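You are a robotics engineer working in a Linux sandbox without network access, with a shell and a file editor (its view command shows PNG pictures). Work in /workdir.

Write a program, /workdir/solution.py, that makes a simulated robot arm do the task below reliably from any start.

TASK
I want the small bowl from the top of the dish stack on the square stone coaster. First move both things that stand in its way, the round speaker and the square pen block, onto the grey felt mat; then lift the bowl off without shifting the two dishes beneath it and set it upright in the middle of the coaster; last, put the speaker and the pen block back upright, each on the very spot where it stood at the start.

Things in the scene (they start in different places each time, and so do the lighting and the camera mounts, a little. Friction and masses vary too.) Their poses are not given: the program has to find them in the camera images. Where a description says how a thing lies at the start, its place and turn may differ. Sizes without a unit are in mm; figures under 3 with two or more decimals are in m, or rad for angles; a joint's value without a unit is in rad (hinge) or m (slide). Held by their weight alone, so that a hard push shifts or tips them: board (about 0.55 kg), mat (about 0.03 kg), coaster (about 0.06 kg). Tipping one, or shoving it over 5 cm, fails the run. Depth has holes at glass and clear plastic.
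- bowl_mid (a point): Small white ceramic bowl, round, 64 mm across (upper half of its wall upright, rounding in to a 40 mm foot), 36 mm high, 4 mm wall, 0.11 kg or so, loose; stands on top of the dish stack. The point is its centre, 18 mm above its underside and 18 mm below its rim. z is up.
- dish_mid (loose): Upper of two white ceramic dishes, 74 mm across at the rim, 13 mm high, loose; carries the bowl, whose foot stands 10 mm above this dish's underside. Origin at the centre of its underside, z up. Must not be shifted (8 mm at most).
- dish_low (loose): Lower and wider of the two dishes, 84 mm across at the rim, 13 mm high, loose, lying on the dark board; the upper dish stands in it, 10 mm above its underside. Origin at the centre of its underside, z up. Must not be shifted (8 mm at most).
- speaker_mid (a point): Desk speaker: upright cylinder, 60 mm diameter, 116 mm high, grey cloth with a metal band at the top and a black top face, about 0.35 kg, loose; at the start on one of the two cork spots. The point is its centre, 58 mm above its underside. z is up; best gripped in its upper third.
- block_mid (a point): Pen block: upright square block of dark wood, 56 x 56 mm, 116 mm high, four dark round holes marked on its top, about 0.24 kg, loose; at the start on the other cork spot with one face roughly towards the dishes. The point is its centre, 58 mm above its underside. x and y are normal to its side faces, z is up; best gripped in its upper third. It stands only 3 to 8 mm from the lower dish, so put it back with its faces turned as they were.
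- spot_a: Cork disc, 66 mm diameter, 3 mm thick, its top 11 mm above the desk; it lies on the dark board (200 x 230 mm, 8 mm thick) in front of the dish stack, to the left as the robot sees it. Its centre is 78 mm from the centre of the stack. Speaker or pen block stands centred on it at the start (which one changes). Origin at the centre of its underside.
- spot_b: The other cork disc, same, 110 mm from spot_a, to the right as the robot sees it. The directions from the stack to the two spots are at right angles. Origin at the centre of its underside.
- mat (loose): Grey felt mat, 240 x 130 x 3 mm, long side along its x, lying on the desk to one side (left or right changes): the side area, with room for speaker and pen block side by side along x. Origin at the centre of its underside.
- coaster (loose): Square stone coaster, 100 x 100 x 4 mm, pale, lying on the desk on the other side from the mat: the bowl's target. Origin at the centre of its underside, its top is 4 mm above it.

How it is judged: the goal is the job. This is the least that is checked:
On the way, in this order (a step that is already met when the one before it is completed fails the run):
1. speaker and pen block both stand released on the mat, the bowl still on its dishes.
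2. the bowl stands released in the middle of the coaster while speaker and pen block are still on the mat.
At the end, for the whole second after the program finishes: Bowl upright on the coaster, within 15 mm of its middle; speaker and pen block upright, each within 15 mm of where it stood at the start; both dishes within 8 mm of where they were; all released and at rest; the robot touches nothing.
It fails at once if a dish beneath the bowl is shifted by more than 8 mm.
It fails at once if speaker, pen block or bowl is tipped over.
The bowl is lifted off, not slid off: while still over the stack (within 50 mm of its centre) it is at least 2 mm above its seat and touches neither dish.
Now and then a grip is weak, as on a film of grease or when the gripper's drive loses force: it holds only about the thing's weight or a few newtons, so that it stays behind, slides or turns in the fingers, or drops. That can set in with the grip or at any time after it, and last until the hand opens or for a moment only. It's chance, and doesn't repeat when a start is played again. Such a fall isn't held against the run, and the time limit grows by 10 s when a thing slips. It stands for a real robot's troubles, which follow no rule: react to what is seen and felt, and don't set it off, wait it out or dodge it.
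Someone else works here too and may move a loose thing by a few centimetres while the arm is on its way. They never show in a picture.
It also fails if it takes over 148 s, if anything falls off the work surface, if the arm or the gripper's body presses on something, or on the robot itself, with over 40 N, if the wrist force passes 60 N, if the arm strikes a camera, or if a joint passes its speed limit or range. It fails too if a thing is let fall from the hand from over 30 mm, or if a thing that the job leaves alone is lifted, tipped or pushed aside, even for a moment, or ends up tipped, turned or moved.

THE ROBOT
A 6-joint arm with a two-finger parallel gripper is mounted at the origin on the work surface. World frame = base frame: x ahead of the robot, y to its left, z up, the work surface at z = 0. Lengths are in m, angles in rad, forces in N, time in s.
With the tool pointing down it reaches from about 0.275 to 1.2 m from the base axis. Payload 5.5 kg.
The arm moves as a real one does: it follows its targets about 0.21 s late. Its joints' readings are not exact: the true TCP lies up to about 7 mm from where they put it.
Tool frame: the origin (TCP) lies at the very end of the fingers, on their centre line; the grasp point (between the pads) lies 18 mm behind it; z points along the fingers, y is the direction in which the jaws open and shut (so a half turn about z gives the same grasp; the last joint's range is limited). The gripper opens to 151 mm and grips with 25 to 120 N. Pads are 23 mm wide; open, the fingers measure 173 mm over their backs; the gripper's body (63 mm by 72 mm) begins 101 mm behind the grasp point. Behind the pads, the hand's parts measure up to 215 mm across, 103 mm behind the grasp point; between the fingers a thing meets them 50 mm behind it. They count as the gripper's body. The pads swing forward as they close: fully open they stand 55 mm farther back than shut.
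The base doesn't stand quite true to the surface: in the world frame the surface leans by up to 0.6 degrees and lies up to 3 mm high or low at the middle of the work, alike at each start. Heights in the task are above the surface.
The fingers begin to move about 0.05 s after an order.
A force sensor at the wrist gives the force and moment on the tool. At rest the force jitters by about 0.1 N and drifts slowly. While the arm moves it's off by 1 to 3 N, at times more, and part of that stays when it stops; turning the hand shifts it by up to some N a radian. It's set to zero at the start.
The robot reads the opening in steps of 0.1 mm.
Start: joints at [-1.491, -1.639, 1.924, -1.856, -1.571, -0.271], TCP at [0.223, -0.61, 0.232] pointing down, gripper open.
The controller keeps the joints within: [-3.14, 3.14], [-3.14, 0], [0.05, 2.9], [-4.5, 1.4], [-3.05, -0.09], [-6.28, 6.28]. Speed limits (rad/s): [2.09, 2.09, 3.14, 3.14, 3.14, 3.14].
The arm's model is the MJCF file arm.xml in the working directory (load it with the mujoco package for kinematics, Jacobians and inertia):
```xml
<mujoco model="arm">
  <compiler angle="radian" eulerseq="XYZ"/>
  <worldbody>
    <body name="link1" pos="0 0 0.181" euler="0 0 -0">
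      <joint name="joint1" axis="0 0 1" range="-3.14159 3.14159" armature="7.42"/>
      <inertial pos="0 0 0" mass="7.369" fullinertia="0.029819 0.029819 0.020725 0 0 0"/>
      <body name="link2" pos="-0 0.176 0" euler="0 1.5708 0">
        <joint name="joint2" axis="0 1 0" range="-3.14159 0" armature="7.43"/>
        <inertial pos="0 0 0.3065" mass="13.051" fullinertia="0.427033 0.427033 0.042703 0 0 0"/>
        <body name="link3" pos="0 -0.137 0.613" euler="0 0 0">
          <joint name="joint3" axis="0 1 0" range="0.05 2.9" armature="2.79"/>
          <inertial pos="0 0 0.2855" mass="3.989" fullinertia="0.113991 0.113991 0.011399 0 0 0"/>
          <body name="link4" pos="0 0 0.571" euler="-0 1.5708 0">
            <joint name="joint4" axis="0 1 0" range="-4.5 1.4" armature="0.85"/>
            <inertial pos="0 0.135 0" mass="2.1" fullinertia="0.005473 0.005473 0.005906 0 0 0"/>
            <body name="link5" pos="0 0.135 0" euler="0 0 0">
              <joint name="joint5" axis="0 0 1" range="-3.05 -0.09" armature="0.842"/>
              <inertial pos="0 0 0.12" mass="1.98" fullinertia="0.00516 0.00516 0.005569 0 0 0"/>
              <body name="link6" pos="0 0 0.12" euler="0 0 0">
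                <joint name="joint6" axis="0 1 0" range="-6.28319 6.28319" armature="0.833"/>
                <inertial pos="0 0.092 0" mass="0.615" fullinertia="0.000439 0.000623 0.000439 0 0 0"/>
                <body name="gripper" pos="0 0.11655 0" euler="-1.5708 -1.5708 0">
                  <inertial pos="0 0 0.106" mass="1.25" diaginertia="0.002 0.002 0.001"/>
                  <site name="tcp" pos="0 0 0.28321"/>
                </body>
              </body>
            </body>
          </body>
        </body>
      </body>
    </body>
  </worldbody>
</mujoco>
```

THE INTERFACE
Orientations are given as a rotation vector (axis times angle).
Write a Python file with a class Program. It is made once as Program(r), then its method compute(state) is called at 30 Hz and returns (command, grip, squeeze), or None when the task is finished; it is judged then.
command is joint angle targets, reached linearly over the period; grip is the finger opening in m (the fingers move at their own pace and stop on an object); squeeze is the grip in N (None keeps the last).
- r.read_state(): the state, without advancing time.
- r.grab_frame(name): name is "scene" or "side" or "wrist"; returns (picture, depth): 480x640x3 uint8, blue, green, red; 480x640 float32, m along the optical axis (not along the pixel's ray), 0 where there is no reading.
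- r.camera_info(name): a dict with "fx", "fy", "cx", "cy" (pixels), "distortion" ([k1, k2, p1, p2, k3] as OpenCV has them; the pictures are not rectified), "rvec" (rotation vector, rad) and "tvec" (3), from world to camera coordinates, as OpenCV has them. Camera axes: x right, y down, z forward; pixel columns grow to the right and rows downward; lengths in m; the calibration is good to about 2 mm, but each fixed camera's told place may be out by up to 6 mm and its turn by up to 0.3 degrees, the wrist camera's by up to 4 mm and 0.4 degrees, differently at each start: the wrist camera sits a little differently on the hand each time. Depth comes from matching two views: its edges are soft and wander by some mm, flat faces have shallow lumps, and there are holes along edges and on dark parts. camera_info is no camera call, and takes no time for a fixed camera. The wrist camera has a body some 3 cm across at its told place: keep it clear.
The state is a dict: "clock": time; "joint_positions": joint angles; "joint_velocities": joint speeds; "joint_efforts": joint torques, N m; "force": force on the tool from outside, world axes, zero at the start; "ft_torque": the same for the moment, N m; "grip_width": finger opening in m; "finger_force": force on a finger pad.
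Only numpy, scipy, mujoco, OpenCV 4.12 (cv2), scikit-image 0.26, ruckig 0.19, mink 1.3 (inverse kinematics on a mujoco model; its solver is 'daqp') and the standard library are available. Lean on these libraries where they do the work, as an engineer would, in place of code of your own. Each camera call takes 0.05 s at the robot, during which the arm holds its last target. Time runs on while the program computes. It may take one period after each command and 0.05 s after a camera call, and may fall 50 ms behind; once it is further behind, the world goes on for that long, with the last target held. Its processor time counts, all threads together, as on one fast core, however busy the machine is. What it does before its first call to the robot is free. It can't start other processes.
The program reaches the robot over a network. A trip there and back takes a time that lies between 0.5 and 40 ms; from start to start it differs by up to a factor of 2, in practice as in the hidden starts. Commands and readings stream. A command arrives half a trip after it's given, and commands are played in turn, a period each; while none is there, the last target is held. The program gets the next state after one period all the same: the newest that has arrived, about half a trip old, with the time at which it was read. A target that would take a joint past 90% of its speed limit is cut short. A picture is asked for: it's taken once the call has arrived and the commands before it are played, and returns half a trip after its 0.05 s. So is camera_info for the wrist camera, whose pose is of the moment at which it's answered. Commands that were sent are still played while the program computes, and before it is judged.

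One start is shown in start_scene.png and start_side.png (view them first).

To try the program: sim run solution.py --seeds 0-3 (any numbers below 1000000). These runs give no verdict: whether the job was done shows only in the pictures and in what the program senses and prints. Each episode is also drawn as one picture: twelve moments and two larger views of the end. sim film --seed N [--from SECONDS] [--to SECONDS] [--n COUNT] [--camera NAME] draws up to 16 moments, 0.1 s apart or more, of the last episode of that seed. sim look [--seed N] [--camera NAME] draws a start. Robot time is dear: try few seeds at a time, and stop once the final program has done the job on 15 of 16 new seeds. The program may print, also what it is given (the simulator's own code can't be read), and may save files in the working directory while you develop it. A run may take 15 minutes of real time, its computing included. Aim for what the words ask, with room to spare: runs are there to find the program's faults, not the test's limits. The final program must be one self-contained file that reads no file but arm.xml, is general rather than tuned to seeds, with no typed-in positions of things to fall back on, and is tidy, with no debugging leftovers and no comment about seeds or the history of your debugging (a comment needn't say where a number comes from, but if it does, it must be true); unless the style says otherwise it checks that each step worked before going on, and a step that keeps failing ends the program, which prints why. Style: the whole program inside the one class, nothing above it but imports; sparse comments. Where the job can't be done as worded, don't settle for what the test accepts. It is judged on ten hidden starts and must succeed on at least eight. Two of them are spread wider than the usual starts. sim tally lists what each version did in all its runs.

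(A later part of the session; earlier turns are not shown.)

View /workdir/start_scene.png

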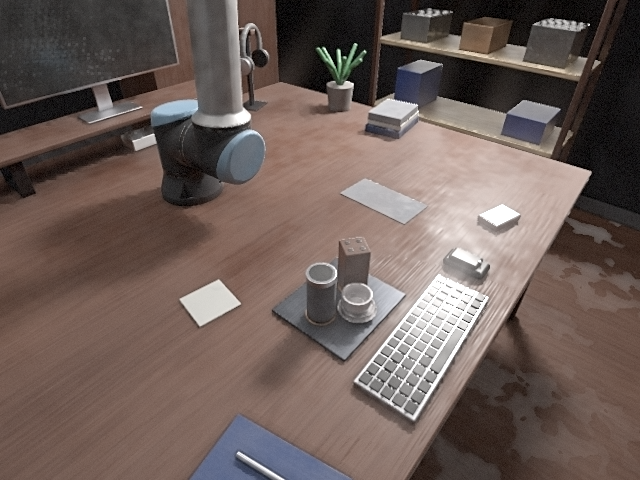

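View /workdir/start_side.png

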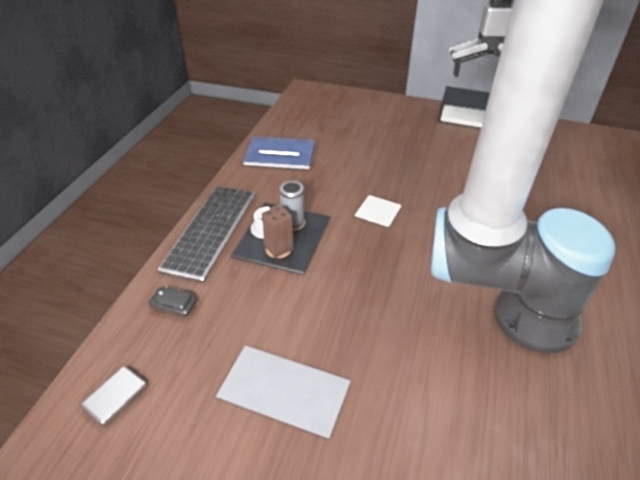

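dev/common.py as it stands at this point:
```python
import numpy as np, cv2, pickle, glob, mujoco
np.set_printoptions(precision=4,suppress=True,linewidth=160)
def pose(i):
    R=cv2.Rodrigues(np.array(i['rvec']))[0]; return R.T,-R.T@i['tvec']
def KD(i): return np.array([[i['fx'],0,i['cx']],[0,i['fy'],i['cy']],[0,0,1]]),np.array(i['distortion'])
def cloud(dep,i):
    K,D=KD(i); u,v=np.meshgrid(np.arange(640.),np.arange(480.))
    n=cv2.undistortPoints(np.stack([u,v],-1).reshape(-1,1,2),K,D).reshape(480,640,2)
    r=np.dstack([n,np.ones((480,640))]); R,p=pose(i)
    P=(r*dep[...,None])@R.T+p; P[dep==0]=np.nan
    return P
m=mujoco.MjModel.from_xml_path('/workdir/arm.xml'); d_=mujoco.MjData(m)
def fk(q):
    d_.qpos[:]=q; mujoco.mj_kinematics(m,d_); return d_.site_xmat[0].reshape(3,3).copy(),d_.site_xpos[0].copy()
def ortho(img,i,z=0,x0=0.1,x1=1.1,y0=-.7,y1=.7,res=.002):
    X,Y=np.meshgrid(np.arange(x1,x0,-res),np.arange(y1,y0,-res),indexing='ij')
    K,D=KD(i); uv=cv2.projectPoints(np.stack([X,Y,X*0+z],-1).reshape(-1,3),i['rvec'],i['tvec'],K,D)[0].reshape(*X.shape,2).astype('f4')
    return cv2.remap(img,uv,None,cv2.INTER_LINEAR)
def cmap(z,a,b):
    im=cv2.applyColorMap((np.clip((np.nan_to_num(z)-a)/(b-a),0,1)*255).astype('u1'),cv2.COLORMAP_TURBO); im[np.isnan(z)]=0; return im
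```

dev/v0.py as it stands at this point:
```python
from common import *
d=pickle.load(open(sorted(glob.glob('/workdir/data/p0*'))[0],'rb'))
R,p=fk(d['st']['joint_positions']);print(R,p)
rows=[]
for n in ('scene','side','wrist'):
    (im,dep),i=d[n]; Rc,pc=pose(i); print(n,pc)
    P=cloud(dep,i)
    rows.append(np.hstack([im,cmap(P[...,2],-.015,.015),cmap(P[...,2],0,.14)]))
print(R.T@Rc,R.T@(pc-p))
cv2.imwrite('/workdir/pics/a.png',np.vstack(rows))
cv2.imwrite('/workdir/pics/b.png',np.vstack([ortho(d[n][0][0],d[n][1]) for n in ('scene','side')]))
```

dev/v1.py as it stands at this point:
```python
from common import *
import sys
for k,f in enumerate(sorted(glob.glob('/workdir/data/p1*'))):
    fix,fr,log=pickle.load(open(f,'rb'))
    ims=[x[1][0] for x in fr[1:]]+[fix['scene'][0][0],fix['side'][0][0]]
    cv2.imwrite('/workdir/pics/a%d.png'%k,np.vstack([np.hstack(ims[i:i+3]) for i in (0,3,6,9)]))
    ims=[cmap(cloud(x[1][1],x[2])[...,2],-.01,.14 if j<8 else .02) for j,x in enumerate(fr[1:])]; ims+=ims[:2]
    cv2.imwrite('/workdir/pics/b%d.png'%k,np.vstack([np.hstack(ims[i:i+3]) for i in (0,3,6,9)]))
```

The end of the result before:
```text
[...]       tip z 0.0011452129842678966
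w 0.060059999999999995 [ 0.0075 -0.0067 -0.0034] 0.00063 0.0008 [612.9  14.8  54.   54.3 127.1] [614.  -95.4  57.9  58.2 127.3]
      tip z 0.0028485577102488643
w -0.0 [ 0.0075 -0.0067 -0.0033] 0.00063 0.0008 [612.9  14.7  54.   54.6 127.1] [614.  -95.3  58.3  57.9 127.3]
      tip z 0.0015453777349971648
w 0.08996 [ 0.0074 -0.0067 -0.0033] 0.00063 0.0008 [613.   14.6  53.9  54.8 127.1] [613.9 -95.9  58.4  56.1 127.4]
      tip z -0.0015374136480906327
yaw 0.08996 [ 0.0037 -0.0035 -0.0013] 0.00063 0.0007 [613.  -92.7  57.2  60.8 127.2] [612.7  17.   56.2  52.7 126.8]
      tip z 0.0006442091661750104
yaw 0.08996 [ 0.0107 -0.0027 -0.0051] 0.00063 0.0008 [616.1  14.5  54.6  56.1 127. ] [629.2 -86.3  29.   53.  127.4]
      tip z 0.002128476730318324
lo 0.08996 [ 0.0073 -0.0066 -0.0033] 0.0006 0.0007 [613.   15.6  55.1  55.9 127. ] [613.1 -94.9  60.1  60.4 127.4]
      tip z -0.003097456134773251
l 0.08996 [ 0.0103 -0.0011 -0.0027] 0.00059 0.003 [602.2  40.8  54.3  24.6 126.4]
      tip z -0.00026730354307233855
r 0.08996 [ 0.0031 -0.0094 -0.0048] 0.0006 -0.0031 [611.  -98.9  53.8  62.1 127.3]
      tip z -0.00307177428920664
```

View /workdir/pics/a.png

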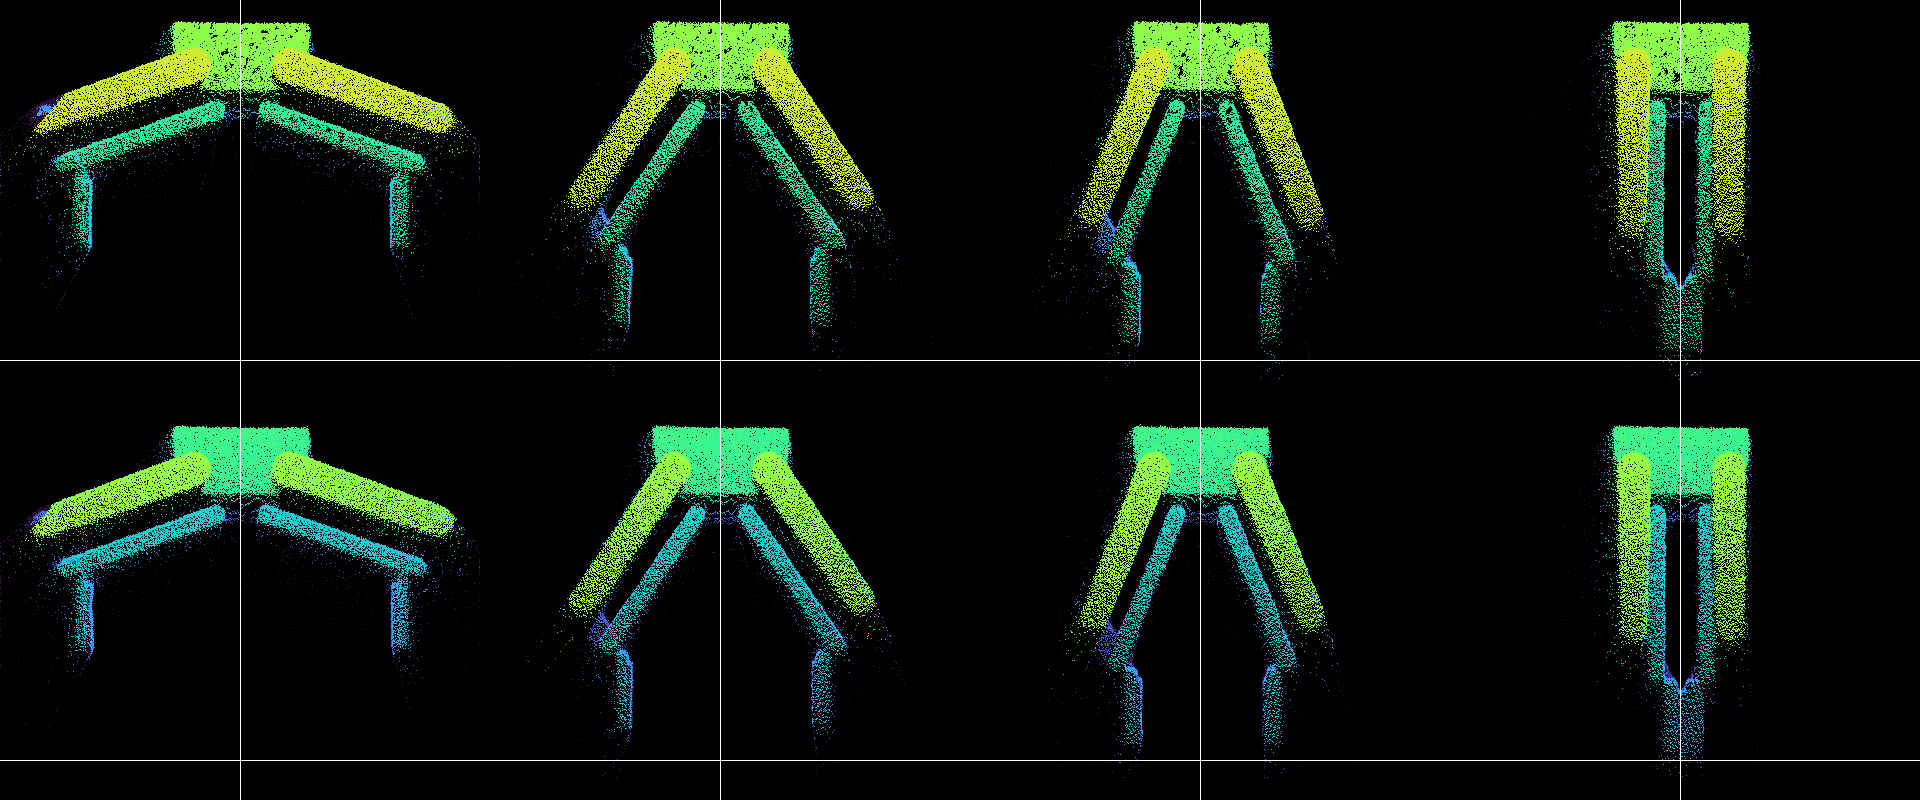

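```bash
cd /workdir; cat > solution.py <<'E'
from types import SimpleNamespace

import cv2
import mink
import mujoco
import numpy as np
import ruckig
from scipy import ndimage
from scipy.spatial.transform import Rotation
from skimage.graph import route_through_array


class Program:
    """Clears speaker and pen block, moves the bowl to the coaster and puts both back.

    The job is one generator that yields once per control period. A hand pose is
    [x, y, z, yaw, lean about x, lean about y], with the fingers pointing down.
    """

    PERIOD = 1 / 30
    TRIES = 5
    HEIGHT = {"speaker": 0.116, "block": 0.116, "bowl": 0.036}
    WIDTH = {"speaker": 0.060, "block": 0.056, "bowl": 0.064}
    RADIUS = {"speaker": 0.030, "block": 0.040, "bowl": 0.032, "dishes": 0.042}
    GRIP_DEPTH = {"speaker": 0.034, "block": 0.034, "bowl": 0.021}
    SIDES = {"block": (0.056, 0.056), "mat": (0.240, 0.130), "coaster": (0.100, 0.100),
             "board": (0.200, 0.230)}
    LEVEL = {"mat": 0.003, "coaster": 0.004, "board": 0.008, "cork": 0.011, "seat": 0.028}
    CORK_RADIUS = 0.033
    SPOT_SPACING = 0.110
    SLOT_OFFSET = 0.056
    FINGER_LINK = 0.080
    PAD_WIDTH = 0.023
    JAW_PLAY = 0.030
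    SQUEEZE = 50.0
    LIFT = 0.012
    TRAVEL_Z = 0.165
    SURVEY_Z = 0.36

    def __init__(self, r):
        cv2.setNumThreads(1)
        self.r = r
        model = mujoco.MjModel.from_xml_path("arm.xml")
        self.planned = mink.Configuration(model)
        self.sensed = mink.Configuration(model)
        self.task = mink.FrameTask("tcp", "site", 1.0, 1.0)
        self.rng = np.random.default_rng(0)
        self.things, self.flats, self.homes = {}, {}, {}
        self.state = self.pose = self.grip = self.job = None

    def compute(self, state):
        self.state = state
        if self.job is None:
            self.planned.update(state["joint_positions"])
            hand = self.hand()
            self.pose = np.r_[hand[:3, 3], np.arctan2(hand[1, 0], hand[0, 0]), 0, 0]
            self.grip = state["grip_width"]
            self.job = self.run()
        try:
            next(self.job)
        except StopIteration:
            return None
        except RuntimeError as error:
            self.say(f"giving up: {error}")
            return None
        return self.joint_targets(), self.grip, self.SQUEEZE

    def say(self, text):
        print(f"[{self.state['clock']:5.1f} s] {text}")

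    # The job

    def run(self):
        self.calibrate_wrist()
        spots = self.find_spots()
        yield from self.survey(spots)
        mat = self.flats["mat"].at[:2]
        near, far = sorted(self.homes, key=lambda n: np.linalg.norm(self.homes[n].at[:2] - mat))
        yield from self.transfer(near, "mat", self.SLOT_OFFSET)
        yield from self.transfer(far, "mat", -self.SLOT_OFFSET)
        yield from self.transfer("bowl", "coaster")
        yield from self.check_spots()
        yield from self.transfer(far, "cork")
        yield from self.transfer(near, "cork")
        yield from self.check_result()

    def survey(self, spots):
        middle = np.mean(spots, axis=0)
        self.overview = np.r_[middle - [0.10, 0], self.SURVEY_Z, 0, 0, 0]
        for shift in ([0, 0], [0, -0.2], [0, 0.2], [-0.08, 0], [0.1, 0]):
            yield from self.travel(self.overview + np.r_[shift, 0, 0, 0, 0])
            view = self.look()
            for name in ("speaker", "block", "bowl"):
                if name not in self.things:
                    self.locate(view, name, middle, 0.13)
            for name, reach in (("board", 0.12), ("mat", 0.55), ("coaster", 0.55)):
                if name not in self.flats:
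                    self.locate_flat(view, name, middle, reach)
            missing = {*self.HEIGHT, "board", "mat", "coaster"} - {*self.things, *self.flats}
            if not missing:
                break
        else:
            raise RuntimeError(f"cannot find {', '.join(sorted(missing))}")
        self.stack = self.things["bowl"].at[:2].copy()
        self.things["bowl"].yaw = 0.0
        for name in ("speaker", "block"):
            thing = self.things[name]
            facing = self.bearing(self.stack - thing.at[:2])
            thing.yaw = self.nearest_turn(thing.yaw, facing) if name == "block" else facing
            self.homes[name] = SimpleNamespace(at=thing.at.copy(), yaw=thing.yaw, exact=False)

    def check_spots(self):
        yield from self.travel(np.r_[self.overview[:2], 0.22, 0, 0, 0])
        view = self.look()
        for name, home in self.homes.items():
            cork = self.fit_level(view, "cork", home.at[:2], 0.05, 0.001, [0.0])
            if cork is None:
                self.say(f"the {name}'s cork spot is unclear, going by where it was picked up")
                continue
            top = cork.at + self.HEIGHT[name] * view.up
            if np.linalg.norm((top - home.at)[:2]) > 0.005:
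                self.say(f"the {name} was off its cork spot when first seen, going by the spot")
                home.at, home.yaw = top, self.bearing(self.stack - top[:2])

    def check_result(self):
        for _ in range(2):
            yield from self.travel(self.overview)
            view = self.look()
            self.update_flat(view, "coaster")
            wrong = []
            for name, place in (("bowl", "coaster"), ("speaker", "cork"), ("block", "cork")):
                seen = self.locate(view, name, self.things[name].at[:2], 0.06)
                if seen and self.miss(name, place) > 0.010:
                    wrong.append((name, place))
            if not wrong:
                self.say("done")
                return
            for name, place in wrong:
                yield from self.transfer(name, place)
        raise RuntimeError("things do not stay where they are put")

    def goal(self, name, place, offset=0.0):
        if place == "cork":
            return self.homes[name].at[:2], self.homes[name].yaw
        flat = self.flats[place]
        if place == "coaster":
            return flat.at[:2], self.things[name].yaw
        return flat.at[:2] + offset * self.heading(flat.yaw), flat.yaw

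    def miss(self, name, place, offset=0.0):
        return np.linalg.norm(self.things[name].at[:2] - self.goal(name, place, offset)[0])

    def transfer(self, name, place, offset=0.0):
        for _ in range(self.TRIES):
            if (yield from self.pick(name)):
                yield from self.deliver(name, place, offset)
            yield from self.release(name)
            view = yield from self.find(name)
            if place in self.flats:
                self.update_flat(view, place)
            miss = self.miss(name, place, offset)
            if miss < (0.020 if place == "mat" else 0.006) and not self.things[name].lean.any():
                self.say(f"{name} stands on the {place}, {miss * 1000:.1f} mm from the aim")
                return
            self.say(f"{name} is not in place on the {place}")
        raise RuntimeError(f"could not put the {name} on the {place} in {self.TRIES} tries")

    def find(self, name):
        for height, back, reach in ((self.TRAVEL_Z, 0.0, 0.06), (0.30, 0.08, 0.20)):
            thing = self.things[name]
            above = thing.at[:2] - back * self.heading(self.pose[3])
            if back or np.linalg.norm(above - self.pose[:2]) > 0.015:
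                yield from self.travel(np.r_[above, height, self.pose[3], 0, 0])
            view = self.look()
            if self.locate(view, name, thing.at[:2], reach):
                return view
        raise RuntimeError(f"the {name} is not to be seen standing upright")

    # Picking up

    def pick(self, name):
        self.grip = self.WIDTH[name] + self.JAW_PLAY
        for _ in range(3):
            aim = self.grasp_pose(name)
            yield from self.travel(np.r_[self.things[name].at[:2], self.TRAVEL_Z, aim[3], 0, 0])
            yield from self.find(name)
            if np.linalg.norm(self.things[name].at[:2] - self.pose[:2]) < 0.010:
                break
        thing, home = self.things[name], self.homes.get(name)
        if home and not home.exact:
            home.exact = True
            if np.linalg.norm((thing.at - home.at)[:2]) < 0.006:
                home.at, home.yaw = thing.at.copy(), thing.yaw

        aim = self.grasp_pose(name)
        above = aim + np.r_[thing.axis * (self.GRIP_DEPTH[name] + 0.012), 0, 0, 0]
        yield from self.move(above, 0.25)
        if not (yield from self.move(aim, 0.10, self.force_guard(10.0))):
            self.say(f"the fingers met something on the way down to the {name}")
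            return False
        yield from self.settle()
        if not self.locate(self.look(), name, thing.at[:2], 0.03):
            return False
        aim = self.grasp_pose(name, self.pose[3])
        if np.linalg.norm(aim[:3] - self.pose[:3]) > 0.015:
            return False
        if np.linalg.norm(aim[:2] - self.pose[:2]) > 0.001:
            yield from self.move(aim, 0.05)
            yield from self.settle()

        yield from self.move_fingers(self.WIDTH[name] + 0.008, 0.15)
        yield from self.move_fingers(self.WIDTH[name] - 0.006, 0.04)
        self.grip = self.WIDTH[name] - 0.020
        yield from self.wait(0.3)
        if abs(self.state["grip_width"] - self.WIDTH[name]) > 0.005:
            self.say(f"the fingers did not close on the {name}")
            return False
        return self.note_hold(name)

    def grasp_pose(self, name, yaw=None):
        thing = self.things[name]
        if yaw is None:
            turns = [0, 90, -90] if name == "block" else [0, 30, -30, 60, -60, 90, -90]
            yaw = max(thing.yaw + np.radians(turns), key=lambda a: min(self.jaw_room(name, a), 0.015))
        elif name == "block":
            yaw = self.nearest_turn(thing.yaw, yaw)
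        depth = self.GRIP_DEPTH[name] + self.setback(self.WIDTH[name])
        return np.r_[thing.at - depth * thing.axis, yaw, thing.lean]

    def jaw_room(self, name, yaw):
        at = self.things[name].at[:2]
        side = (self.WIDTH[name] + self.JAW_PLAY) / 2 * self.heading(yaw + np.pi / 2)
        return min(np.linalg.norm(at + sign * side - centre) - radius - 0.015
                   for centre, radius in self.obstacles(name) for sign in (1, -1))

    def setback(self, opening):
        return self.FINGER_LINK - np.sqrt(self.FINGER_LINK ** 2 - (opening / 2) ** 2)

    def note_hold(self, name):
        """Records how the thing sits in the hand and how it looks there."""
        view = self.look()
        if not self.locate(view, name, self.pose[:2], 0.03):
            return False
        thing = self.things[name]
        top = view.hand[:3, :3].T @ (thing.at - view.hand[:3, 3])
        local = view.local - top.astype(np.float32)
        pixels = (np.hypot(local[..., 0], local[..., 1]) < 0.024) & (np.abs(local[..., 2]) < 0.04)
        self.hold = SimpleNamespace(top=top, turn=thing.yaw - self.pose[3], pixels=pixels,
                                    depth=view.depth[pixels], width=self.state["grip_width"])
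        return True

    def still_held(self):
        depth = self.wrist_depth()[self.hold.pixels]
        change = np.abs(depth - self.hold.depth)[depth > 0]
        return change.size > 50 and np.percentile(change, 75) < 0.003

    def slip_guard(self):
        ticks = 0

        def slipped():
            nonlocal ticks
            ticks += 1
            if abs(self.state["grip_width"] - self.hold.width) > 0.003:
                return True
            return ticks % 5 == 0 and not self.still_held()

        return slipped

    # Carrying and setting down

    def deliver(self, name, place, offset):
        thing = self.things[name]
        self.route = [thing.at[:2]]
        lifted = self.pose + [0, 0, self.LIFT, 0, 0, 0]
        yield from self.move(lifted, 0.05)
        yield from self.settle(0.001)
        held = self.still_held()
        if held and thing.lean.any():
            yield from self.move(np.r_[lifted[:4], 0, 0], 0.05)
        for _ in range(4):
            if not held:
                break
            yield from self.settle()
            view = self.look()
            held = self.still_held() and self.locate(view, name, self.pose[:2], 0.03)
            if place in self.flats:
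                self.update_flat(view, place)
            if not held or self.miss(name, place, offset) < 0.006:
                break
            path = self.carry_path(name, *self.goal(name, place, offset))
            held = yield from self.follow(path, 0.16, 0.35, self.slip_guard())
        if not held:
            yield from self.recover(name)
            return
        thing = self.things[name]
        spot, yaw = self.goal(name, place, offset)
        gap = thing.height - self.HEIGHT[name] - self.LEVEL[place]
        yield from self.lower(spot - thing.at[:2], gap)

    def lower(self, shift, gap):
        if np.linalg.norm(shift) > 0.002:
            yield from self.move(self.pose + np.r_[shift, 0, 0, 0, 0], 0.05)
            shift = np.zeros(2)
        contact = self.pose[2] - gap
        close = np.r_[self.pose[:2] + shift, min(contact + 0.002, self.pose[2]), self.pose[3:]]
        if (yield from self.move(close, 0.04, self.force_guard(6.0))):
            yield from self.settle()
            past = np.r_[close[:2], contact - 0.002, close[3:]]
            yield from self.move(past, 0.005, self.force_guard(1.5))
        yield from self.wait(0.15)

    def recover(self, name):
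        """Stands a slipping thing on the nearest flat ground, ready to be gripped anew."""
        self.say(f"the {name} slipped")
        yield from self.settle(0.001)
        if not self.locate(self.look(), name, self.pose[:2], 0.05):
            self.things[name].at[:2] = self.pose[:2]
            return
        if self.state["grip_width"] < self.WIDTH[name] - 0.008:
            return
        thing = self.things[name]
        foot = (thing.at - self.HEIGHT[name] * thing.axis)[:2]
        bottom = (thing.height - self.HEIGHT[name] * thing.axis[2]
                  - self.WIDTH[name] / 2 * np.linalg.norm(thing.axis[:2]))
        if bottom - self.ground(name, foot)[1] < 0.002:
            yield from self.move(self.pose + np.r_[foot - thing.at[:2], 0, 0, 0, 0], 0.05)
            yield from self.settle(0.001)
            return
        even = [p for p in [foot, *self.route] if np.ptp(self.ground(name, p)) < 0.004]
        spot = min(even or [foot], key=lambda p: np.linalg.norm(p - foot))
        yield from self.lower(spot - foot, bottom - self.ground(name, spot)[1])
        thing.at[:2] = spot

    def ground(self, name, at):
        """Lowest and highest support under a thing standing at this place."""
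        if name == "bowl" and np.linalg.norm(at - self.stack) < 0.075:
            seated = np.linalg.norm(at - self.stack) < 0.008
            return (self.LEVEL["seat"] if seated else self.LEVEL["board"]), self.LEVEL["seat"]
        discs = [(self.LEVEL["cork"], self.edge_distance("cork", *(at - home.at[:2]), 0.0))
                 for home in self.homes.values()]
        plates = [(self.LEVEL[kind], self.edge_distance(kind, *(at - flat.at[:2]), flat.yaw))
                  for kind, flat in self.flats.items()]
        return tuple(max([level for level, distance in discs + plates if distance < margin] + [0.0])
                     for margin in (-0.012, self.RADIUS[name]))

    def release(self, name):
        self.grip = min(self.state["grip_width"], self.WIDTH[name])
        yield from self.move_fingers(self.WIDTH[name] + 0.006, 0.05)
        yield from self.move_fingers(self.WIDTH[name] + self.JAW_PLAY, 0.15)
        yield from self.wait(0.1)
        back = -self.rotation(self.pose)[:, 2]
        yield from self.move(self.pose + np.r_[back * (self.TRAVEL_Z - self.pose[2]), 0, 0, 0], 0.25)
        if self.pose[4:].any():
            yield from self.move(np.r_[self.pose[:4], 0, 0], 0.25)
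        yield from self.settle()

    def obstacles(self, name):
        others = [(t.at[:2], self.RADIUS[n]) for n, t in self.things.items() if n != name]
        return others + [(self.stack, self.RADIUS["dishes"])]

    def carry_path(self, name, goal, goal_yaw):
        """Hand poses that take the held thing round the others, low over the desk."""
        thing, cell = self.things[name], 0.004
        start = thing.at[:2]
        discs = self.obstacles(name)
        off_stack = name == "bowl" and np.linalg.norm(start - self.stack) < 0.06
        if off_stack:
            discs.pop()

        def room(points):
            return np.min([np.linalg.norm(points - c, axis=-1) - r for c, r in discs], axis=0) - self.RADIUS[name]

        def lead(point):
            centre, _ = min(discs, key=lambda d: np.linalg.norm(point - d[0]) - d[1])
            away = self.heading(self.bearing(point - centre))
            return point + away * np.clip(0.025 - room(point), 0, np.linalg.norm(goal - start) / 2)

        corner = np.minimum(start, goal) - 0.16
        shape = ((np.abs(goal - start) + 0.32) / cell).astype(int)
        grid = corner + cell * np.moveaxis(np.indices(shape), 0, -1)
        cost = 1 + 40 * np.clip(1 - room(grid) / 0.035, 0, None) ** 2
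        ends = [tuple(np.round((lead(p) - corner) / cell).astype(int)) for p in (start, goal)]
        corners = np.vstack([start, corner + cell * np.array(route_through_array(cost, *ends)[0]), goal])
        along = self.arc_length(corners)
        steps = np.linspace(0, along[-1], int(along[-1] / 0.002) + 3)
        line = self.interpolate(steps, along, corners)
        line = ndimage.gaussian_filter1d(np.pad(line, ((30, 30), (0, 0)), "reflect", reflect_type="odd"),
                                         6, axis=0)[30:-30]
        self.route = line

        # The hand turns only where the thing's corners have room.
        turning = np.cumsum(ndimage.gaussian_filter1d((room(line) > 0.012) + 1e-6, 3))
        yaws = self.pose[3] + (goal_yaw - self.hold.turn - self.pose[3]) * turning / turning[-1]
        bottom = np.full(len(line), self.LEVEL["cork"] + self.LIFT)
        now = thing.height - self.HEIGHT[name]
        if off_stack:
            beyond = np.clip((np.linalg.norm(line - self.stack, axis=1) - 0.08) / 0.05, 0, 1)
            bottom += (now - bottom) * (1 + np.cos(np.pi * beyond)) / 2
        bottom += (now - bottom[0]) * np.clip(1 - steps / 0.04, 0, 1)
        poses = np.zeros((len(line), 6))
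        poses[:, 2], poses[:, 3] = self.pose[2] + bottom - now, yaws
        reach = complex(*(start - self.pose[:2])) * np.exp(1j * (yaws - self.pose[3]))
        poses[:, :2] = line - np.c_[reach.real, reach.imag]
        return poses

    # Motion

    def rotation(self, pose):
        lean = Rotation.from_rotvec([pose[4], pose[5], 0]).as_matrix()
        c, s = self.heading(pose[3])
        return lean @ np.array([[c, s, 0], [s, -c, 0], [0, 0, -1]])

    def joint_targets(self):
        turn = mink.SO3.from_matrix(self.rotation(self.pose))
        self.task.set_target(mink.SE3.from_rotation_and_translation(turn, self.pose[:3]))
        for _ in range(2):
            step = mink.solve_ik(self.planned, [self.task], 1.0, "daqp", 1e-9)
            self.planned.integrate_inplace(step, 1.0)
        return self.planned.q.copy()

    def hand(self):
        self.sensed.update(self.state["joint_positions"])
        return self.sensed.get_transform_frame_to_world("tcp", "site").as_matrix()

    def follow(self, poses, speed, acceleration, guard=None):
        """Runs along the poses. If the guard trips, stays where the hand is and returns False."""
        poses = np.vstack([self.pose, poses])
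        along = self.arc_length(poses * [1, 1, 1, 0.25 * speed / 0.45, 0.2, 0.2])
        if along[-1] < 1e-5:
            return True
        request, profile = ruckig.InputParameter(1), ruckig.Trajectory(1)
        request.target_position = [along[-1]]
        request.max_velocity, request.max_acceleration = [speed], [acceleration]
        request.max_jerk = [8 * acceleration]
        ruckig.Ruckig(1).calculate(request, profile)
        passed = [self.pose]
        for tick in range(1, int(np.ceil(profile.duration / self.PERIOD)) + 1):
            if guard and guard():
                here = self.hand()[:3, 3]
                self.pose = min(passed, key=lambda pose: np.linalg.norm(pose[:3] - here))
                return False
            position = profile.at_time(min(tick * self.PERIOD, profile.duration))[0]
            self.pose = self.interpolate(position, along, poses)[0]
            passed.append(self.pose)
            yield
        return True

    def move(self, pose, speed, guard=None):
        return (yield from self.follow([pose], speed, 0.8, guard))

    def travel(self, pose):
        yield from self.move(pose, 0.45)
        yield from self.settle()

    def settle(self, tolerance=0.0005):
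        for _ in range(40):
            lag = np.abs(self.state["joint_positions"] - self.planned.q).max()
            if np.linalg.norm(self.hand()[:3, 3] - self.pose[:3]) < tolerance and lag < 8 * tolerance:
                return
            yield

    def wait(self, seconds):
        for _ in range(round(seconds / self.PERIOD)):
            yield

    def move_fingers(self, opening, speed):
        ticks = int(abs(opening - self.grip) / (speed * self.PERIOD)) + 1
        for self.grip in np.linspace(self.grip, opening, ticks + 1)[1:]:
            yield

    def force_guard(self, limit):
        rest = self.state["force"][2]
        return lambda: self.state["force"][2] - rest > limit

    # Cameras

    def lens(self, info):
        matrix = np.array([[info["fx"], 0, info["cx"]], [0, info["fy"], info["cy"]], [0, 0, 1]])
        maps = cv2.initUndistortRectifyMap(matrix, np.asarray(info["distortion"]), None, matrix,
                                           (640, 480), cv2.CV_32FC1)
        v, u = np.indices((480, 640))
        rays = (np.dstack([u, v, np.ones_like(u)]) - [info["cx"], info["cy"], 0]) / [info["fx"], info["fy"], 1]
        to_camera = np.eye(4)
        to_camera[:3, :3] = Rotation.from_rotvec(info["rvec"]).as_matrix()
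        to_camera[:3, 3] = info["tvec"]
        return SimpleNamespace(matrix=matrix, maps=maps, rays=rays.astype(np.float32),
                               pose=np.linalg.inv(to_camera))

    @staticmethod
    def cloud(lens, depth, pose):
        return cv2.transform(lens.rays * np.where(depth > 0, depth, np.nan)[..., None], pose[:3])

    def wrist_depth(self):
        return cv2.remap(self.r.grab_frame("wrist")[1], *self.wrist.maps, cv2.INTER_NEAREST)

    def calibrate_wrist(self):
        """Corrects the camera's place on the hand by where it sees the open pads."""
        self.wrist = self.lens(self.r.camera_info("wrist"))
        self.mount = np.linalg.inv(self.hand()) @ self.wrist.pose
        points = np.vstack([self.cloud(self.wrist, self.wrist_depth(), self.mount)[200:].reshape(-1, 3)
                            for _ in range(2)])
        half, tip = self.state["grip_width"] / 2, -self.setback(self.state["grip_width"])
        errors = []
        for side in (1, -1):
            pad = (points[:, :3] - [self.PAD_WIDTH / 2, side * half, tip]) * [1, side, 1]
            pad = pad[(np.abs(pad - [-0.008, 0.004, -0.008]) < [0.018, 0.012, 0.018]).all(axis=1)]
            if len(pad) < 200:
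                raise RuntimeError("the wrist camera does not show the fingers")
            shaft = pad[pad[:, 2] < -0.008]
            inner = np.median(shaft[shaft[:, 0] < -0.008, 1])
            front = np.median(shaft[np.abs(shaft[:, 1] - inner - 0.005) < 0.002, 0])
            face = pad[(np.abs(pad[:, 1] - inner) < 0.001) & (np.abs(pad[:, 0] - front + 0.008) < 0.005)]
            errors.append([front, side * inner, np.percentile(face[:, 2], 97)])
        self.mount_error = np.mean(errors, axis=0)
        self.mount[:3, 3] -= self.mount_error

    def desk_plane(self, points):
        """Coefficients of z = a x + b y + c for the lowest large level face."""
        points = points[::8, ::8].reshape(-1, 3).astype(float)
        points = points[np.abs(points[:, 2]) < 0.03]
        if len(points) < 100:
            raise RuntimeError("the desk is not in view")
        terms, z = np.c_[points[:, :2], np.ones(len(points))], points[:, 2]
        picks = self.rng.integers(len(z), size=(120, 3))
        planes = (np.linalg.pinv(terms[picks]) @ z[picks][..., None])[..., 0]
        above = z[::3] - np.einsum("pk,nk->pn", planes, terms[::3])
        plane = planes[np.argmax((np.abs(above) < 0.001).sum(1) - 2 * (above < -0.002).sum(1))]
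        for _ in range(3):
            on = np.abs(z - terms @ plane) < 0.0015
            plane = np.linalg.lstsq(terms[on], z[on], rcond=None)[0]
        return plane

    def look(self):
        hand, depth = self.hand(), self.wrist_depth()
        camera = hand @ self.mount
        local = self.cloud(self.wrist, depth, self.mount)
        x, y, z = np.abs(local[..., 0]), np.abs(local[..., 1]), local[..., 2]
        opening = self.state["grip_width"]
        own = (z < -0.056) | ((z < 0.003 - self.setback(opening)) & (x < 0.018)
                              & (y > opening / 2 - 0.002) & (y < opening / 2 + 0.016))
        points = self.cloud(self.wrist, np.where(own, 0, depth), camera)
        plane = self.desk_plane(points)
        height = cv2.transform(points, np.array([[-plane[0], -plane[1], 1, -plane[2]]]))
        up = np.r_[-plane[:2], 1]
        return SimpleNamespace(hand=hand, camera=camera, depth=depth, local=local, points=points,
                               plane=plane, height=height, up=up / np.linalg.norm(up))

    def find_spots(self):
        """Rough places of the two tall things, from a fixed camera."""
        cell, corner, size = 0.005, np.array([0.2, -0.7]), np.array([180, 280])
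        top = self.LEVEL["cork"] + self.HEIGHT["block"]
        for name in ("scene", "side") * 2:
            lens = self.lens(self.r.camera_info(name))
            depth = cv2.remap(self.r.grab_frame(name)[1], *lens.maps, cv2.INTER_NEAREST)
            points = self.cloud(lens, depth, lens.pose).reshape(-1, 3)
            points = points[np.abs(points[:, 2] - top) < 0.018]
            cells = ((points[:, :2] - corner) / cell).astype(int)
            grid = np.zeros(size, np.uint8)
            grid[tuple(cells[((cells >= 0) & (cells < size)).all(axis=1)].T)] = 1
            grid = cv2.morphologyEx(grid, cv2.MORPH_CLOSE, np.ones((2, 2)))
            grid = cv2.morphologyEx(grid, cv2.MORPH_OPEN, np.ones((2, 2)))
            _, _, stats, centres = cv2.connectedComponentsWithStats(grid)
            blobs = [corner + cell * centre[::-1] for (_, _, w, h, area), centre in zip(stats, centres)
                     if area > 30 and 0.04 < cell * min(w, h) and cell * max(w, h) < 0.11]
            pairs = [(abs(np.linalg.norm(a - b) - self.SPOT_SPACING), [a, b])
                     for i, a in enumerate(blobs) for b in blobs[:i]]
            error, pair = min(pairs, key=lambda p: p[0], default=(1.0, None))
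            if error < 0.03:
                return pair
        raise RuntimeError("cannot find the speaker and the pen block")

    # Finding things by their outlines in the depth picture

    def edge_distance(self, kind, x, y, yaw):
        """Signed distance from the outline of a top face, negative inside."""
        if kind in self.SIDES:
            c, s = self.heading(yaw)
            length, width = self.SIDES[kind]
            return np.maximum(np.abs(c * x + s * y) - length / 2, np.abs(c * y - s * x) - width / 2)
        if kind == "bowl":
            return np.abs(np.hypot(x, y) - 0.030) - 0.003
        return np.hypot(x, y) - (self.CORK_RADIUS if kind == "cork" else self.RADIUS[kind])

    def fit_outline(self, view, kind, origin, axis, tolerance, reach, cell, yaws):
        """Matches an outline to what lies in a plane; holes and things above it count for nothing."""
        above = cv2.transform(view.points, np.r_[axis, -axis @ origin][None])
        marks = (np.abs(above) < tolerance).astype(np.float32) - (above <= -tolerance)
        frame = Rotation.from_rotvec(self.lean_of(axis, 3)).as_matrix()
        band = max(0.006, 3 * cell)
        radius = np.hypot(*self.SIDES[kind]) / 2 if kind in self.SIDES else self.CORK_RADIUS
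        inner, play = int((radius + band) / cell) + 1, int(reach / cell)
        outer = inner + play
        start = origin - outer * cell * (frame[:, 0] + frame[:, 1]) - view.camera[:3, 3]
        warp = self.wrist.matrix @ view.camera[:3, :3].T @ np.c_[cell * frame[:, :2], start]
        marks = cv2.warpPerspective(marks, warp, (2 * outer + 1,) * 2,
                                    flags=cv2.INTER_LINEAR | cv2.WARP_INVERSE_MAP)
        y, x = (np.indices((2 * inner + 1,) * 2) - inner) * cell

        def match(yaw):
            distance = self.edge_distance(kind, x, y, yaw)
            template = (np.clip(-distance / (1.5 * cell), -1, 1)
                        * np.clip((band - distance) / cell, 0, 1)).astype(np.float32)
            scores = cv2.matchTemplate(marks, template, cv2.TM_CCORR)
            return scores.max(), scores, template

        def peak(values):
            k = int(np.argmax(values))
            if k in (0, len(values) - 1):
                return k
            a, b, c = values[k - 1:k + 2]
            return k + (a - c) / (2 * min(a - 2 * b + c, -1e-6))

        yaw = np.interp(peak([match(a)[0] for a in yaws]), range(len(yaws)), yaws)
        score, scores, template = match(yaw)
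        row, column = np.unravel_index(scores.argmax(), scores.shape)
        shift = cell * (np.array([peak(scores[row]), peak(scores[:, column])]) - play)
        seen = marks[row:row + 2 * inner + 1, column:column + 2 * inner + 1]
        parts = [(np.sum(seen * part), np.sum(np.abs(seen * part)) + 1e-6, np.sum(np.abs(part)))
                 for part in (template.clip(0), template.clip(None, 0))]
        agreement = min(total / visible for total, visible, _ in parts)
        coverage = min(visible / whole for _, visible, whole in parts)
        return SimpleNamespace(at=origin + frame[:, :2] @ shift, yaw=yaw, agreement=agreement,
                               coverage=coverage, merit=score / sum(part[1] for part in parts))

    def fit_level(self, view, kind, near, reach, cell, yaws):
        origin = np.r_[near, view.plane @ np.r_[near, 1] + self.LEVEL[kind]]
        tolerance = 0.0015 if kind == "cork" else self.LEVEL[kind] / 2
        fit = self.fit_outline(view, kind, origin, view.up, tolerance, reach, cell, yaws)
        return fit if fit.agreement > 0.65 and fit.coverage > 0.3 else None

    def locate_flat(self, view, kind, near, reach):
        limit = 50 if kind == "coaster" else 95
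        fit = self.fit_level(view, kind, near, reach, 0.005, np.radians(np.arange(-limit, limit + 1, 5)))
        if fit:
            self.flats[kind] = fit
            self.update_flat(view, kind)

    def update_flat(self, view, kind):
        known = self.flats[kind]
        cell = 0.0015 if kind == "coaster" else 0.003
        fit = self.fit_level(view, kind, known.at[:2], 0.07, cell, known.yaw + np.radians(np.arange(-21, 22, 3)))
        if fit:
            self.flats[kind] = fit
        return fit

    def locate(self, view, name, near, reach):
        """Updates where the top of a standing or leaning thing is; False if it is not seen."""
        height = np.nan_to_num(view.height)
        smooth = cv2.medianBlur(height, 3)
        size = self.HEIGHT[name]
        crest = ((smooth > cv2.dilate(smooth, np.ones((9, 9))) - 0.003)
                 & (height > max(size - 0.02, 0.026)) & (height < size + 0.055)
                 & (np.hypot(view.points[..., 0] - near[0], view.points[..., 1] - near[1]) < reach + 0.045))
        count, labels, stats, _ = cv2.connectedComponentsWithStats(cv2.dilate(crest.astype(np.uint8), np.ones((7, 7))))
        blobs = [view.points[crest & (labels == k)].astype(float) for k in range(1, count) if stats[k, 4] > 400]
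        for points in sorted(blobs, key=lambda p: np.linalg.norm(p[:, :2].mean(axis=0) - near)):
            origin, axis = self.top_plane(points, view.up)
            if axis[2] < np.cos(np.radians(30)):
                continue
            kinds = ["bowl"] if name == "bowl" else ["speaker", "block"]
            fits = {kind: self.fit_outline(view, kind, origin, axis, 0.0025, 0.025, 0.001,
                                           np.radians(np.arange(-48, 49, 4)) if kind == "block" else [0.0])
                    for kind in kinds}
            fit = fits[name]
            if max(fits, key=lambda kind: fits[kind].merit) != name or fit.agreement < 0.4 or fit.coverage < 0.3:
                continue
            known = self.things.get(name)
            if known:
                held = abs(self.state["grip_width"] - self.WIDTH[name]) < 0.005 and hasattr(self, "hold")
                yaw = known.yaw
                fit.yaw = self.nearest_turn(fit.yaw, yaw) if name == "block" else yaw
            fit.axis = axis if axis @ view.up < np.cos(np.radians(2.5)) else np.array([0.0, 0.0, 1.0])
            fit.lean = self.lean_of(fit.axis, 2)
            fit.height = fit.at[2] - view.plane @ np.r_[fit.at[:2], 1]
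            self.things[name] = fit
            return True
        return False

    @staticmethod
    def top_plane(points, up):
        points = points[points[:, 2] > np.percentile(points[:, 2], 95) - 0.024]
        on, origin, axis = points, points.mean(axis=0), up
        for tolerance in (0.006, 0.003, 0.002, 0.0015):
            if len(on) < 20:
                break
            origin = on.mean(axis=0)
            axis = np.linalg.eigh(np.cov(on.T))[1][:, 0]
            axis *= np.sign(axis[2])
            on = points[np.abs((points - origin) @ axis) < tolerance]
        return origin, axis

    # Geometry

    @staticmethod
    def heading(yaw):
        return np.array([np.cos(yaw), np.sin(yaw)])

    @staticmethod
    def bearing(vector):
        return np.arctan2(vector[1], vector[0])

    @staticmethod
    def nearest_turn(yaw, wanted):
        return yaw + np.round((wanted - yaw) / (np.pi / 2)) * np.pi / 2

    @staticmethod
    def lean_of(axis, size):
        return (np.cross([0, 0, 1], axis) / np.sinc(np.arccos(min(axis[2], 1.0)) / np.pi))[:size]

    @staticmethod
    def arc_length(rows):
        return np.r_[0, np.cumsum(np.linalg.norm(np.diff(rows, axis=0), axis=1))]

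    @staticmethod
    def interpolate(positions, along, rows):
        return np.column_stack([np.interp(positions, along, column) for column in rows.T])
E
python - <<'E'
import re
s=open('/workdir/solution.py').read()
s=s.replace('''                held = abs(self.state["grip_width"] - self.WIDTH[name]) < 0.005 and hasattr(self, "hold")
                yaw = known.yaw
''','''                yaw = self.pose[3] + self.hold.turn if self.hold else known.yaw
''')
s=s.replace("self.state = self.pose = self.grip = self.job = None","self.state = self.pose = self.grip = self.job = self.hold = None")
s=s.replace('''    def release(self, name):
''','''    def release(self, name):
        if self.hold:
            self.things[name].yaw = self.pose[3] + self.hold.turn
        self.hold = None
''')
open('/workdir/solution.py','w').write(s)
E
cat > dev/off.py <<'E'
from common import *
import sys,os,time; sys.path.insert(0,'/workdir'); os.chdir('/workdir')
from solution import Program
class R:
    def grab_frame(s,n): return s.f[n][0]
    def camera_info(s,n): return s.f[n][1]
def sh(t): return 'None' if t is None else '%s yaw %.1f ag %.2f cov %.2f h %.1f'%((t.at*1000).round(1),np.degrees(t.yaw),t.agreement,t.coverage,1000*getattr(t,'height',0))
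if __name__=='__main__':
  for f in sorted(glob.glob('/workdir/data/p0*')):
    d=pickle.load(open(f,'rb')); r=R(); r.f=d; p=Program(r); p.state=d['st']; p.calibrate_wrist(); print(p.mount_error*1000,p.find_spots())
  for f in sorted(glob.glob('/workdir/data/p1*')):
    fix,fr,log=pickle.load(open(f,'rb')); r=R(); r.f=dict(fix); p=Program(r)
    r.f['wrist']=fr[0][1:3]; p.state=fr[0][3]; p.calibrate_wrist(); sp=p.find_spots(); print(p.mount_error*1000,sp); mid=np.mean(sp,0)
    for x in [fr[1]]+fr[5:]:
        r.f['wrist']=x[1:3]; p.state=x[3]; t=time.process_time(); v=p.look(); print(x[0],'t',time.process_time()-t)
        for n in p.HEIGHT:
            t=time.process_time();ok=p.locate(v,n,mid,.13); print('  ',n,sh(p.things[n]) if ok else None,round(time.process_time()-t,3))
        for n in ('board','mat','coaster'):
            t=time.process_time()
            if n not in p.flats: p.locate_flat(v,n,mid,.12 if n=='board' else .55); o=p.flats.get(n)
            else: o=p.update_flat(v,n)
            print('  ',n,sh(o),round(time.process_time()-t,3))
E
cd dev; python off.py
```

```text
[ 0.3383 -2.4735 -4.5284] [array([ 0.5522, -0.1074]), array([ 0.5281, -0.0009])]
[-0.2619  1.333  -4.36  ] [array([0.4604, 0.0061]), array([0.4117, 0.1106])]
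[ 1.8997  0.2023 -4.3914] [array([ 0.5872, -0.1411]), array([ 0.5642, -0.0341])]
hi t 0.011963884000000036
   speaker [558.9 -44.8 125.6] yaw 0.0 ag 0.93 cov 0.93 h 127.4 0.052
   block [ 582.3 -151.7  125.4] yaw -36.4 ag 0.91 cov 0.94 h 127.1 0.083
   bowl None 0.013
   board [580.8 -96.2   6.3] yaw 12.0 ag 1.00 cov 0.57 h 0.0 0.067
   mat [505.3 220.6   0.8] yaw -10.2 ag 0.95 cov 0.85 h 0.0 0.079
   coaster [ 518.3 -402.8    2. ] yaw 7.4 ag 0.92 cov 0.88 h 0.0 0.059
w t 0.01079162599999961
   speaker [558.7 -45.3 125.6] yaw 0.0 ag 0.94 cov 0.92 h 127.5 0.045
   block [ 582.3 -151.9  125.3] yaw -35.6 ag 0.90 cov 0.94 h 127.1 0.079
   bowl None 0.013
   board [581.  -96.3   6.2] yaw 12.0 ag 1.00 cov 0.57 h 0.0 0.021
   mat [505.3 220.5   0.8] yaw -10.5 ag 0.93 cov 0.83 h 0.0 0.02
   coaster [ 518.7 -402.8    1.8] yaw 7.4 ag 0.93 cov 0.90 h 0.0 0.028
yaw t 0.010330038000000208
   speaker [560.1 -45.2 125.9] yaw 0.0 ag 0.93 cov 0.94 h 127.6 0.045
   block [ 583.1 -151.7  125.9] yaw -37.1 ag 0.91 cov 0.94 h 127.1 0.079
   bowl None 0.013
   board [582.3 -96.6   6.7] yaw 12.3 ag 0.99 cov 0.56 h 0.0 0.021
   mat [511.1 218.9   0.5] yaw -9.7 ag 0.89 cov 0.50 h 0.0 0.021
   coaster None 0.028
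yaw t 0.012392061999999981
   speaker [558.4 -45.4 125.7] yaw 0.0 ag 0.93 cov 0.93 h 127.5 0.048
   block None 0.082
   bowl [623.1 -88.5  60.3] yaw 0.0 ag 0.49 cov 0.46 h 61.6 0.013
   board [580.2 -96.7   6.6] yaw 12.4 ag 0.99 cov 0.50 h 0.0 0.021
   mat [506.  216.3  -0.2] yaw -10.8 ag 0.91 cov 0.49 h 0.0 0.02
   coaster None 0.027
lo t 0.010399068000000344
   speaker [559.4 -44.8 125.7] yaw 0.0 ag 0.98 cov 0.94 h 127.5 0.045
   block [ 582.3 -151.2  125.4] yaw -35.9 ag 0.95 cov 0.97 h 127.1 0.084
   bowl None 0.019
   board [581.1 -95.7   6.3] yaw 11.9 ag 0.99 cov 0.52 h 0.0 0.021
   mat [493.8 242.3   0.8] yaw -10.8 ag 0.95 cov 0.80 h 0.0 0.02
   coaster [ 517.5 -400.6    2. ] yaw 6.5 ag 0.97 cov 0.46 h 0.0 0.028
l t 0.01111109499999996
   speaker None 0.009
   block None 0.011
   bowl None 0.01
   board [581.9 -89.9   6.2] yaw 12.0 ag 0.98 cov 0.33 h 0.0 0.032
   mat [495.3 245.2   2.3] yaw -10.9 ag 0.95 cov 0.79 h 0.0 0.028
   coaster None 0.028
r t 0.010765555999999954
   speaker None 0.078
   block [ 580.7 -154.9  123.8] yaw -36.0 ag 0.95 cov 0.96 h 127.1 0.083
   bowl [622.  -88.7  59.6] yaw 0.0 ag 0.62 cov 0.61 h 63.0 0.015
   board [578.9 -99.7   4.5] yaw 12.1 ag 1.00 cov 0.50 h 0.0 0.022
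   mat None 0.02
   coaster [ 516.6 -403.7    1.3] yaw 6.7 ag 0.97 cov 0.93 h 0.0 0.028
[-1.3409  0.6958 -2.4897] [array([0.6195, 0.0299]), array([ 0.6185, -0.0783])]
hi t 0.010093699000000012
   speaker [615.1 -94.2 126.8] yaw 0.0 ag 0.93 cov 0.96 h 127.4 0.087
   block [614.6  14.9 125.8] yaw -39.1 ag 0.89 cov 0.94 h 127.1 0.051
   bowl None 0.027
   board [625.4 -40.4   7.1] yaw 0.6 ag 0.99 cov 0.59 h 0.0 0.077
   mat [ 489.6 -248.2    2.5] yaw -8.9 ag 0.91 cov 0.84 h 0.0 0.096
   coaster [573.1 381.4  -0. ] yaw 8.5 ag 0.94 cov 0.90 h 0.0 0.062
w t 0.010883765999999184
   speaker [615.1 -94.5 126.8] yaw 0.0 ag 0.94 cov 0.95 h 127.4 0.087
   block [613.6  15.1 125.8] yaw -38.0 ag 0.88 cov 0.94 h 127.2 0.049
   bowl None 0.014
   board [625.4 -40.4   7.1] yaw 0.5 ag 0.99 cov 0.59 h 0.0 0.023
   mat [ 489.5 -248.     2.5] yaw -9.0 ag 0.93 cov 0.84 h 0.0 0.022
   coaster [573.2 381.5  -0.1] yaw 8.4 ag 0.91 cov 0.87 h 0.0 0.03
yaw t 0.01344759799999995
   speaker [613.2 -93.6 126.1] yaw 0.0 ag 0.96 cov 0.92 h 127.2 0.085
   block [613.   14.9 125.4] yaw -39.7 ag 0.84 cov 0.92 h 126.9 0.046
   bowl None 0.013
   board [623.8 -39.3   6.7] yaw 0.4 ag 0.98 cov 0.55 h 0.0 0.023
   mat [ 488.9 -243.9    2. ] yaw -9.4 ag 0.91 cov 0.37 h 0.0 0.02
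   coaster None 0.027
yaw t 0.00987854999999982
   speaker [614.9 -91.8 127.1] yaw 0.0 ag 0.97 cov 0.39 h 127.9 0.078
   block [614.3  16.6 126.1] yaw -40.5 ag 0.88 cov 0.94 h 127.2 0.051
   bowl None 0.013
   board [626.9 -38.4   7.1] yaw 0.5 ag 1.00 cov 0.59 h 0.0 0.023
   mat [ 490.5 -246.1    1.3] yaw -8.6 ag 0.89 cov 0.47 h 0.0 0.02
   coaster None 0.03
lo t 0.012099631999999971
   speaker [614.8 -93.2 126.8] yaw 0.0 ag 0.99 cov 0.94 h 127.4 0.093
   block [614.2  15.9 125.7] yaw -40.2 ag 0.93 cov 0.96 h 127.1 0.05
   bowl None 0.02
   board [624.3 -39.3   7.1] yaw 0.4 ag 0.99 cov 0.56 h 0.0 0.022
   mat [ 490.5 -247.3    2.5] yaw -8.9 ag 0.96 cov 0.87 h 0.0 0.02
   coaster None 0.028
l t 0.010478457000000496
   speaker None 0.041
   block None 0.042
   bowl None 0.01
   board [624.9 -33.5   9.4] yaw -0.1 ag 0.97 cov 0.38 h 0.0 0.023
   mat None 0.021
   coaster [574.  385.5   4.4] yaw 8.2 ag 0.98 cov 0.96 h 0.0 0.028
r t 0.00984672000000053
   speaker [613.7 -97.5 123. ] yaw 0.0 ag 0.98 cov 0.60 h 127.4 0.042
   block None 0.043
   bowl None 0.018
   board [623.5 -44.6   3.1] yaw 0.6 ag 0.98 cov 0.45 h 0.0 0.025
   mat [ 505.4 -257.7   -0.3] yaw -8.8 ag 0.97 cov 0.84 h 0.0 0.023
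   coaster None 0.033
```

```bash
cd /workdir/dev; cat > v3.py <<'E'
from off import *
rows=[]
for f in sorted(glob.glob('/workdir/data/p1*'))[:1]:
    fix,fr,log=pickle.load(open(f,'rb')); r=R(); r.f=dict(fix); p=Program(r)
    r.f['wrist']=fr[0][1:3]; p.state=fr[0][3]; p.calibrate_wrist()
    for x in (fr[1],fr[8]):
        r.f['wrist']=x[1:3]; p.state=x[3]; v=p.look()
        d=np.hypot(v.points[...,0]-.6225,v.points[...,1]+.0885)
        for a in np.arange(.02,.044,.002):
            h=v.height[(d>a)&(d<a+.002)&(v.height<.08)]; print(round(a,3),np.percentile(h*1000,[10,50,90]).round(1))
        vv,uu=np.argwhere(d<.02).mean(0).astype(int)
        rows.append(cv2.resize(cmap(v.height[vv-70:vv+70,uu-70:uu+70],.02,.07),None,fx=5,fy=5,interpolation=0))
cv2.imwrite('/workdir/pics/a.png',np.hstack(rows))
E
python v3.py
```

View /workdir/pics/a.png

```text
0.02 [32.8 34.8 37.5]
0.022 [34.4 36.7 41. ]
0.024 [36.3 40.8 57.9]
0.026 [39.  48.1 62.6]
0.028 [44.4 57.5 63.1]
0.03 [37.6 59.4 63.5]
0.032 [28.6 43.7 60.2]
0.034 [21.2 29.1 44.2]
0.036 [19.1 25.  33.1]
0.038 [15.7 20.3 27.1]
0.04 [ 9.5 18.7 21.8]
0.042 [ 7.5 10.8 19.6]
0.02 [33.  35.2 37.8]
0.022 [34.8 37.4 39.9]
0.024 [36.9 41.2 58. ]
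0.026 [39.  51.7 63.7]
0.028 [43.9 58.6 63.8]
0.03 [46.7 62.  64.3]
0.032 [29.7 51.7 63.6]
0.034 [22.3 30.  45.2]
0.036 [18.8 23.7 33.2]
0.038 [17.7 20.3 28.6]
0.04 [ 9.5 19.1 21.6]
0.042 [ 7.6 10.6 20.4]
```

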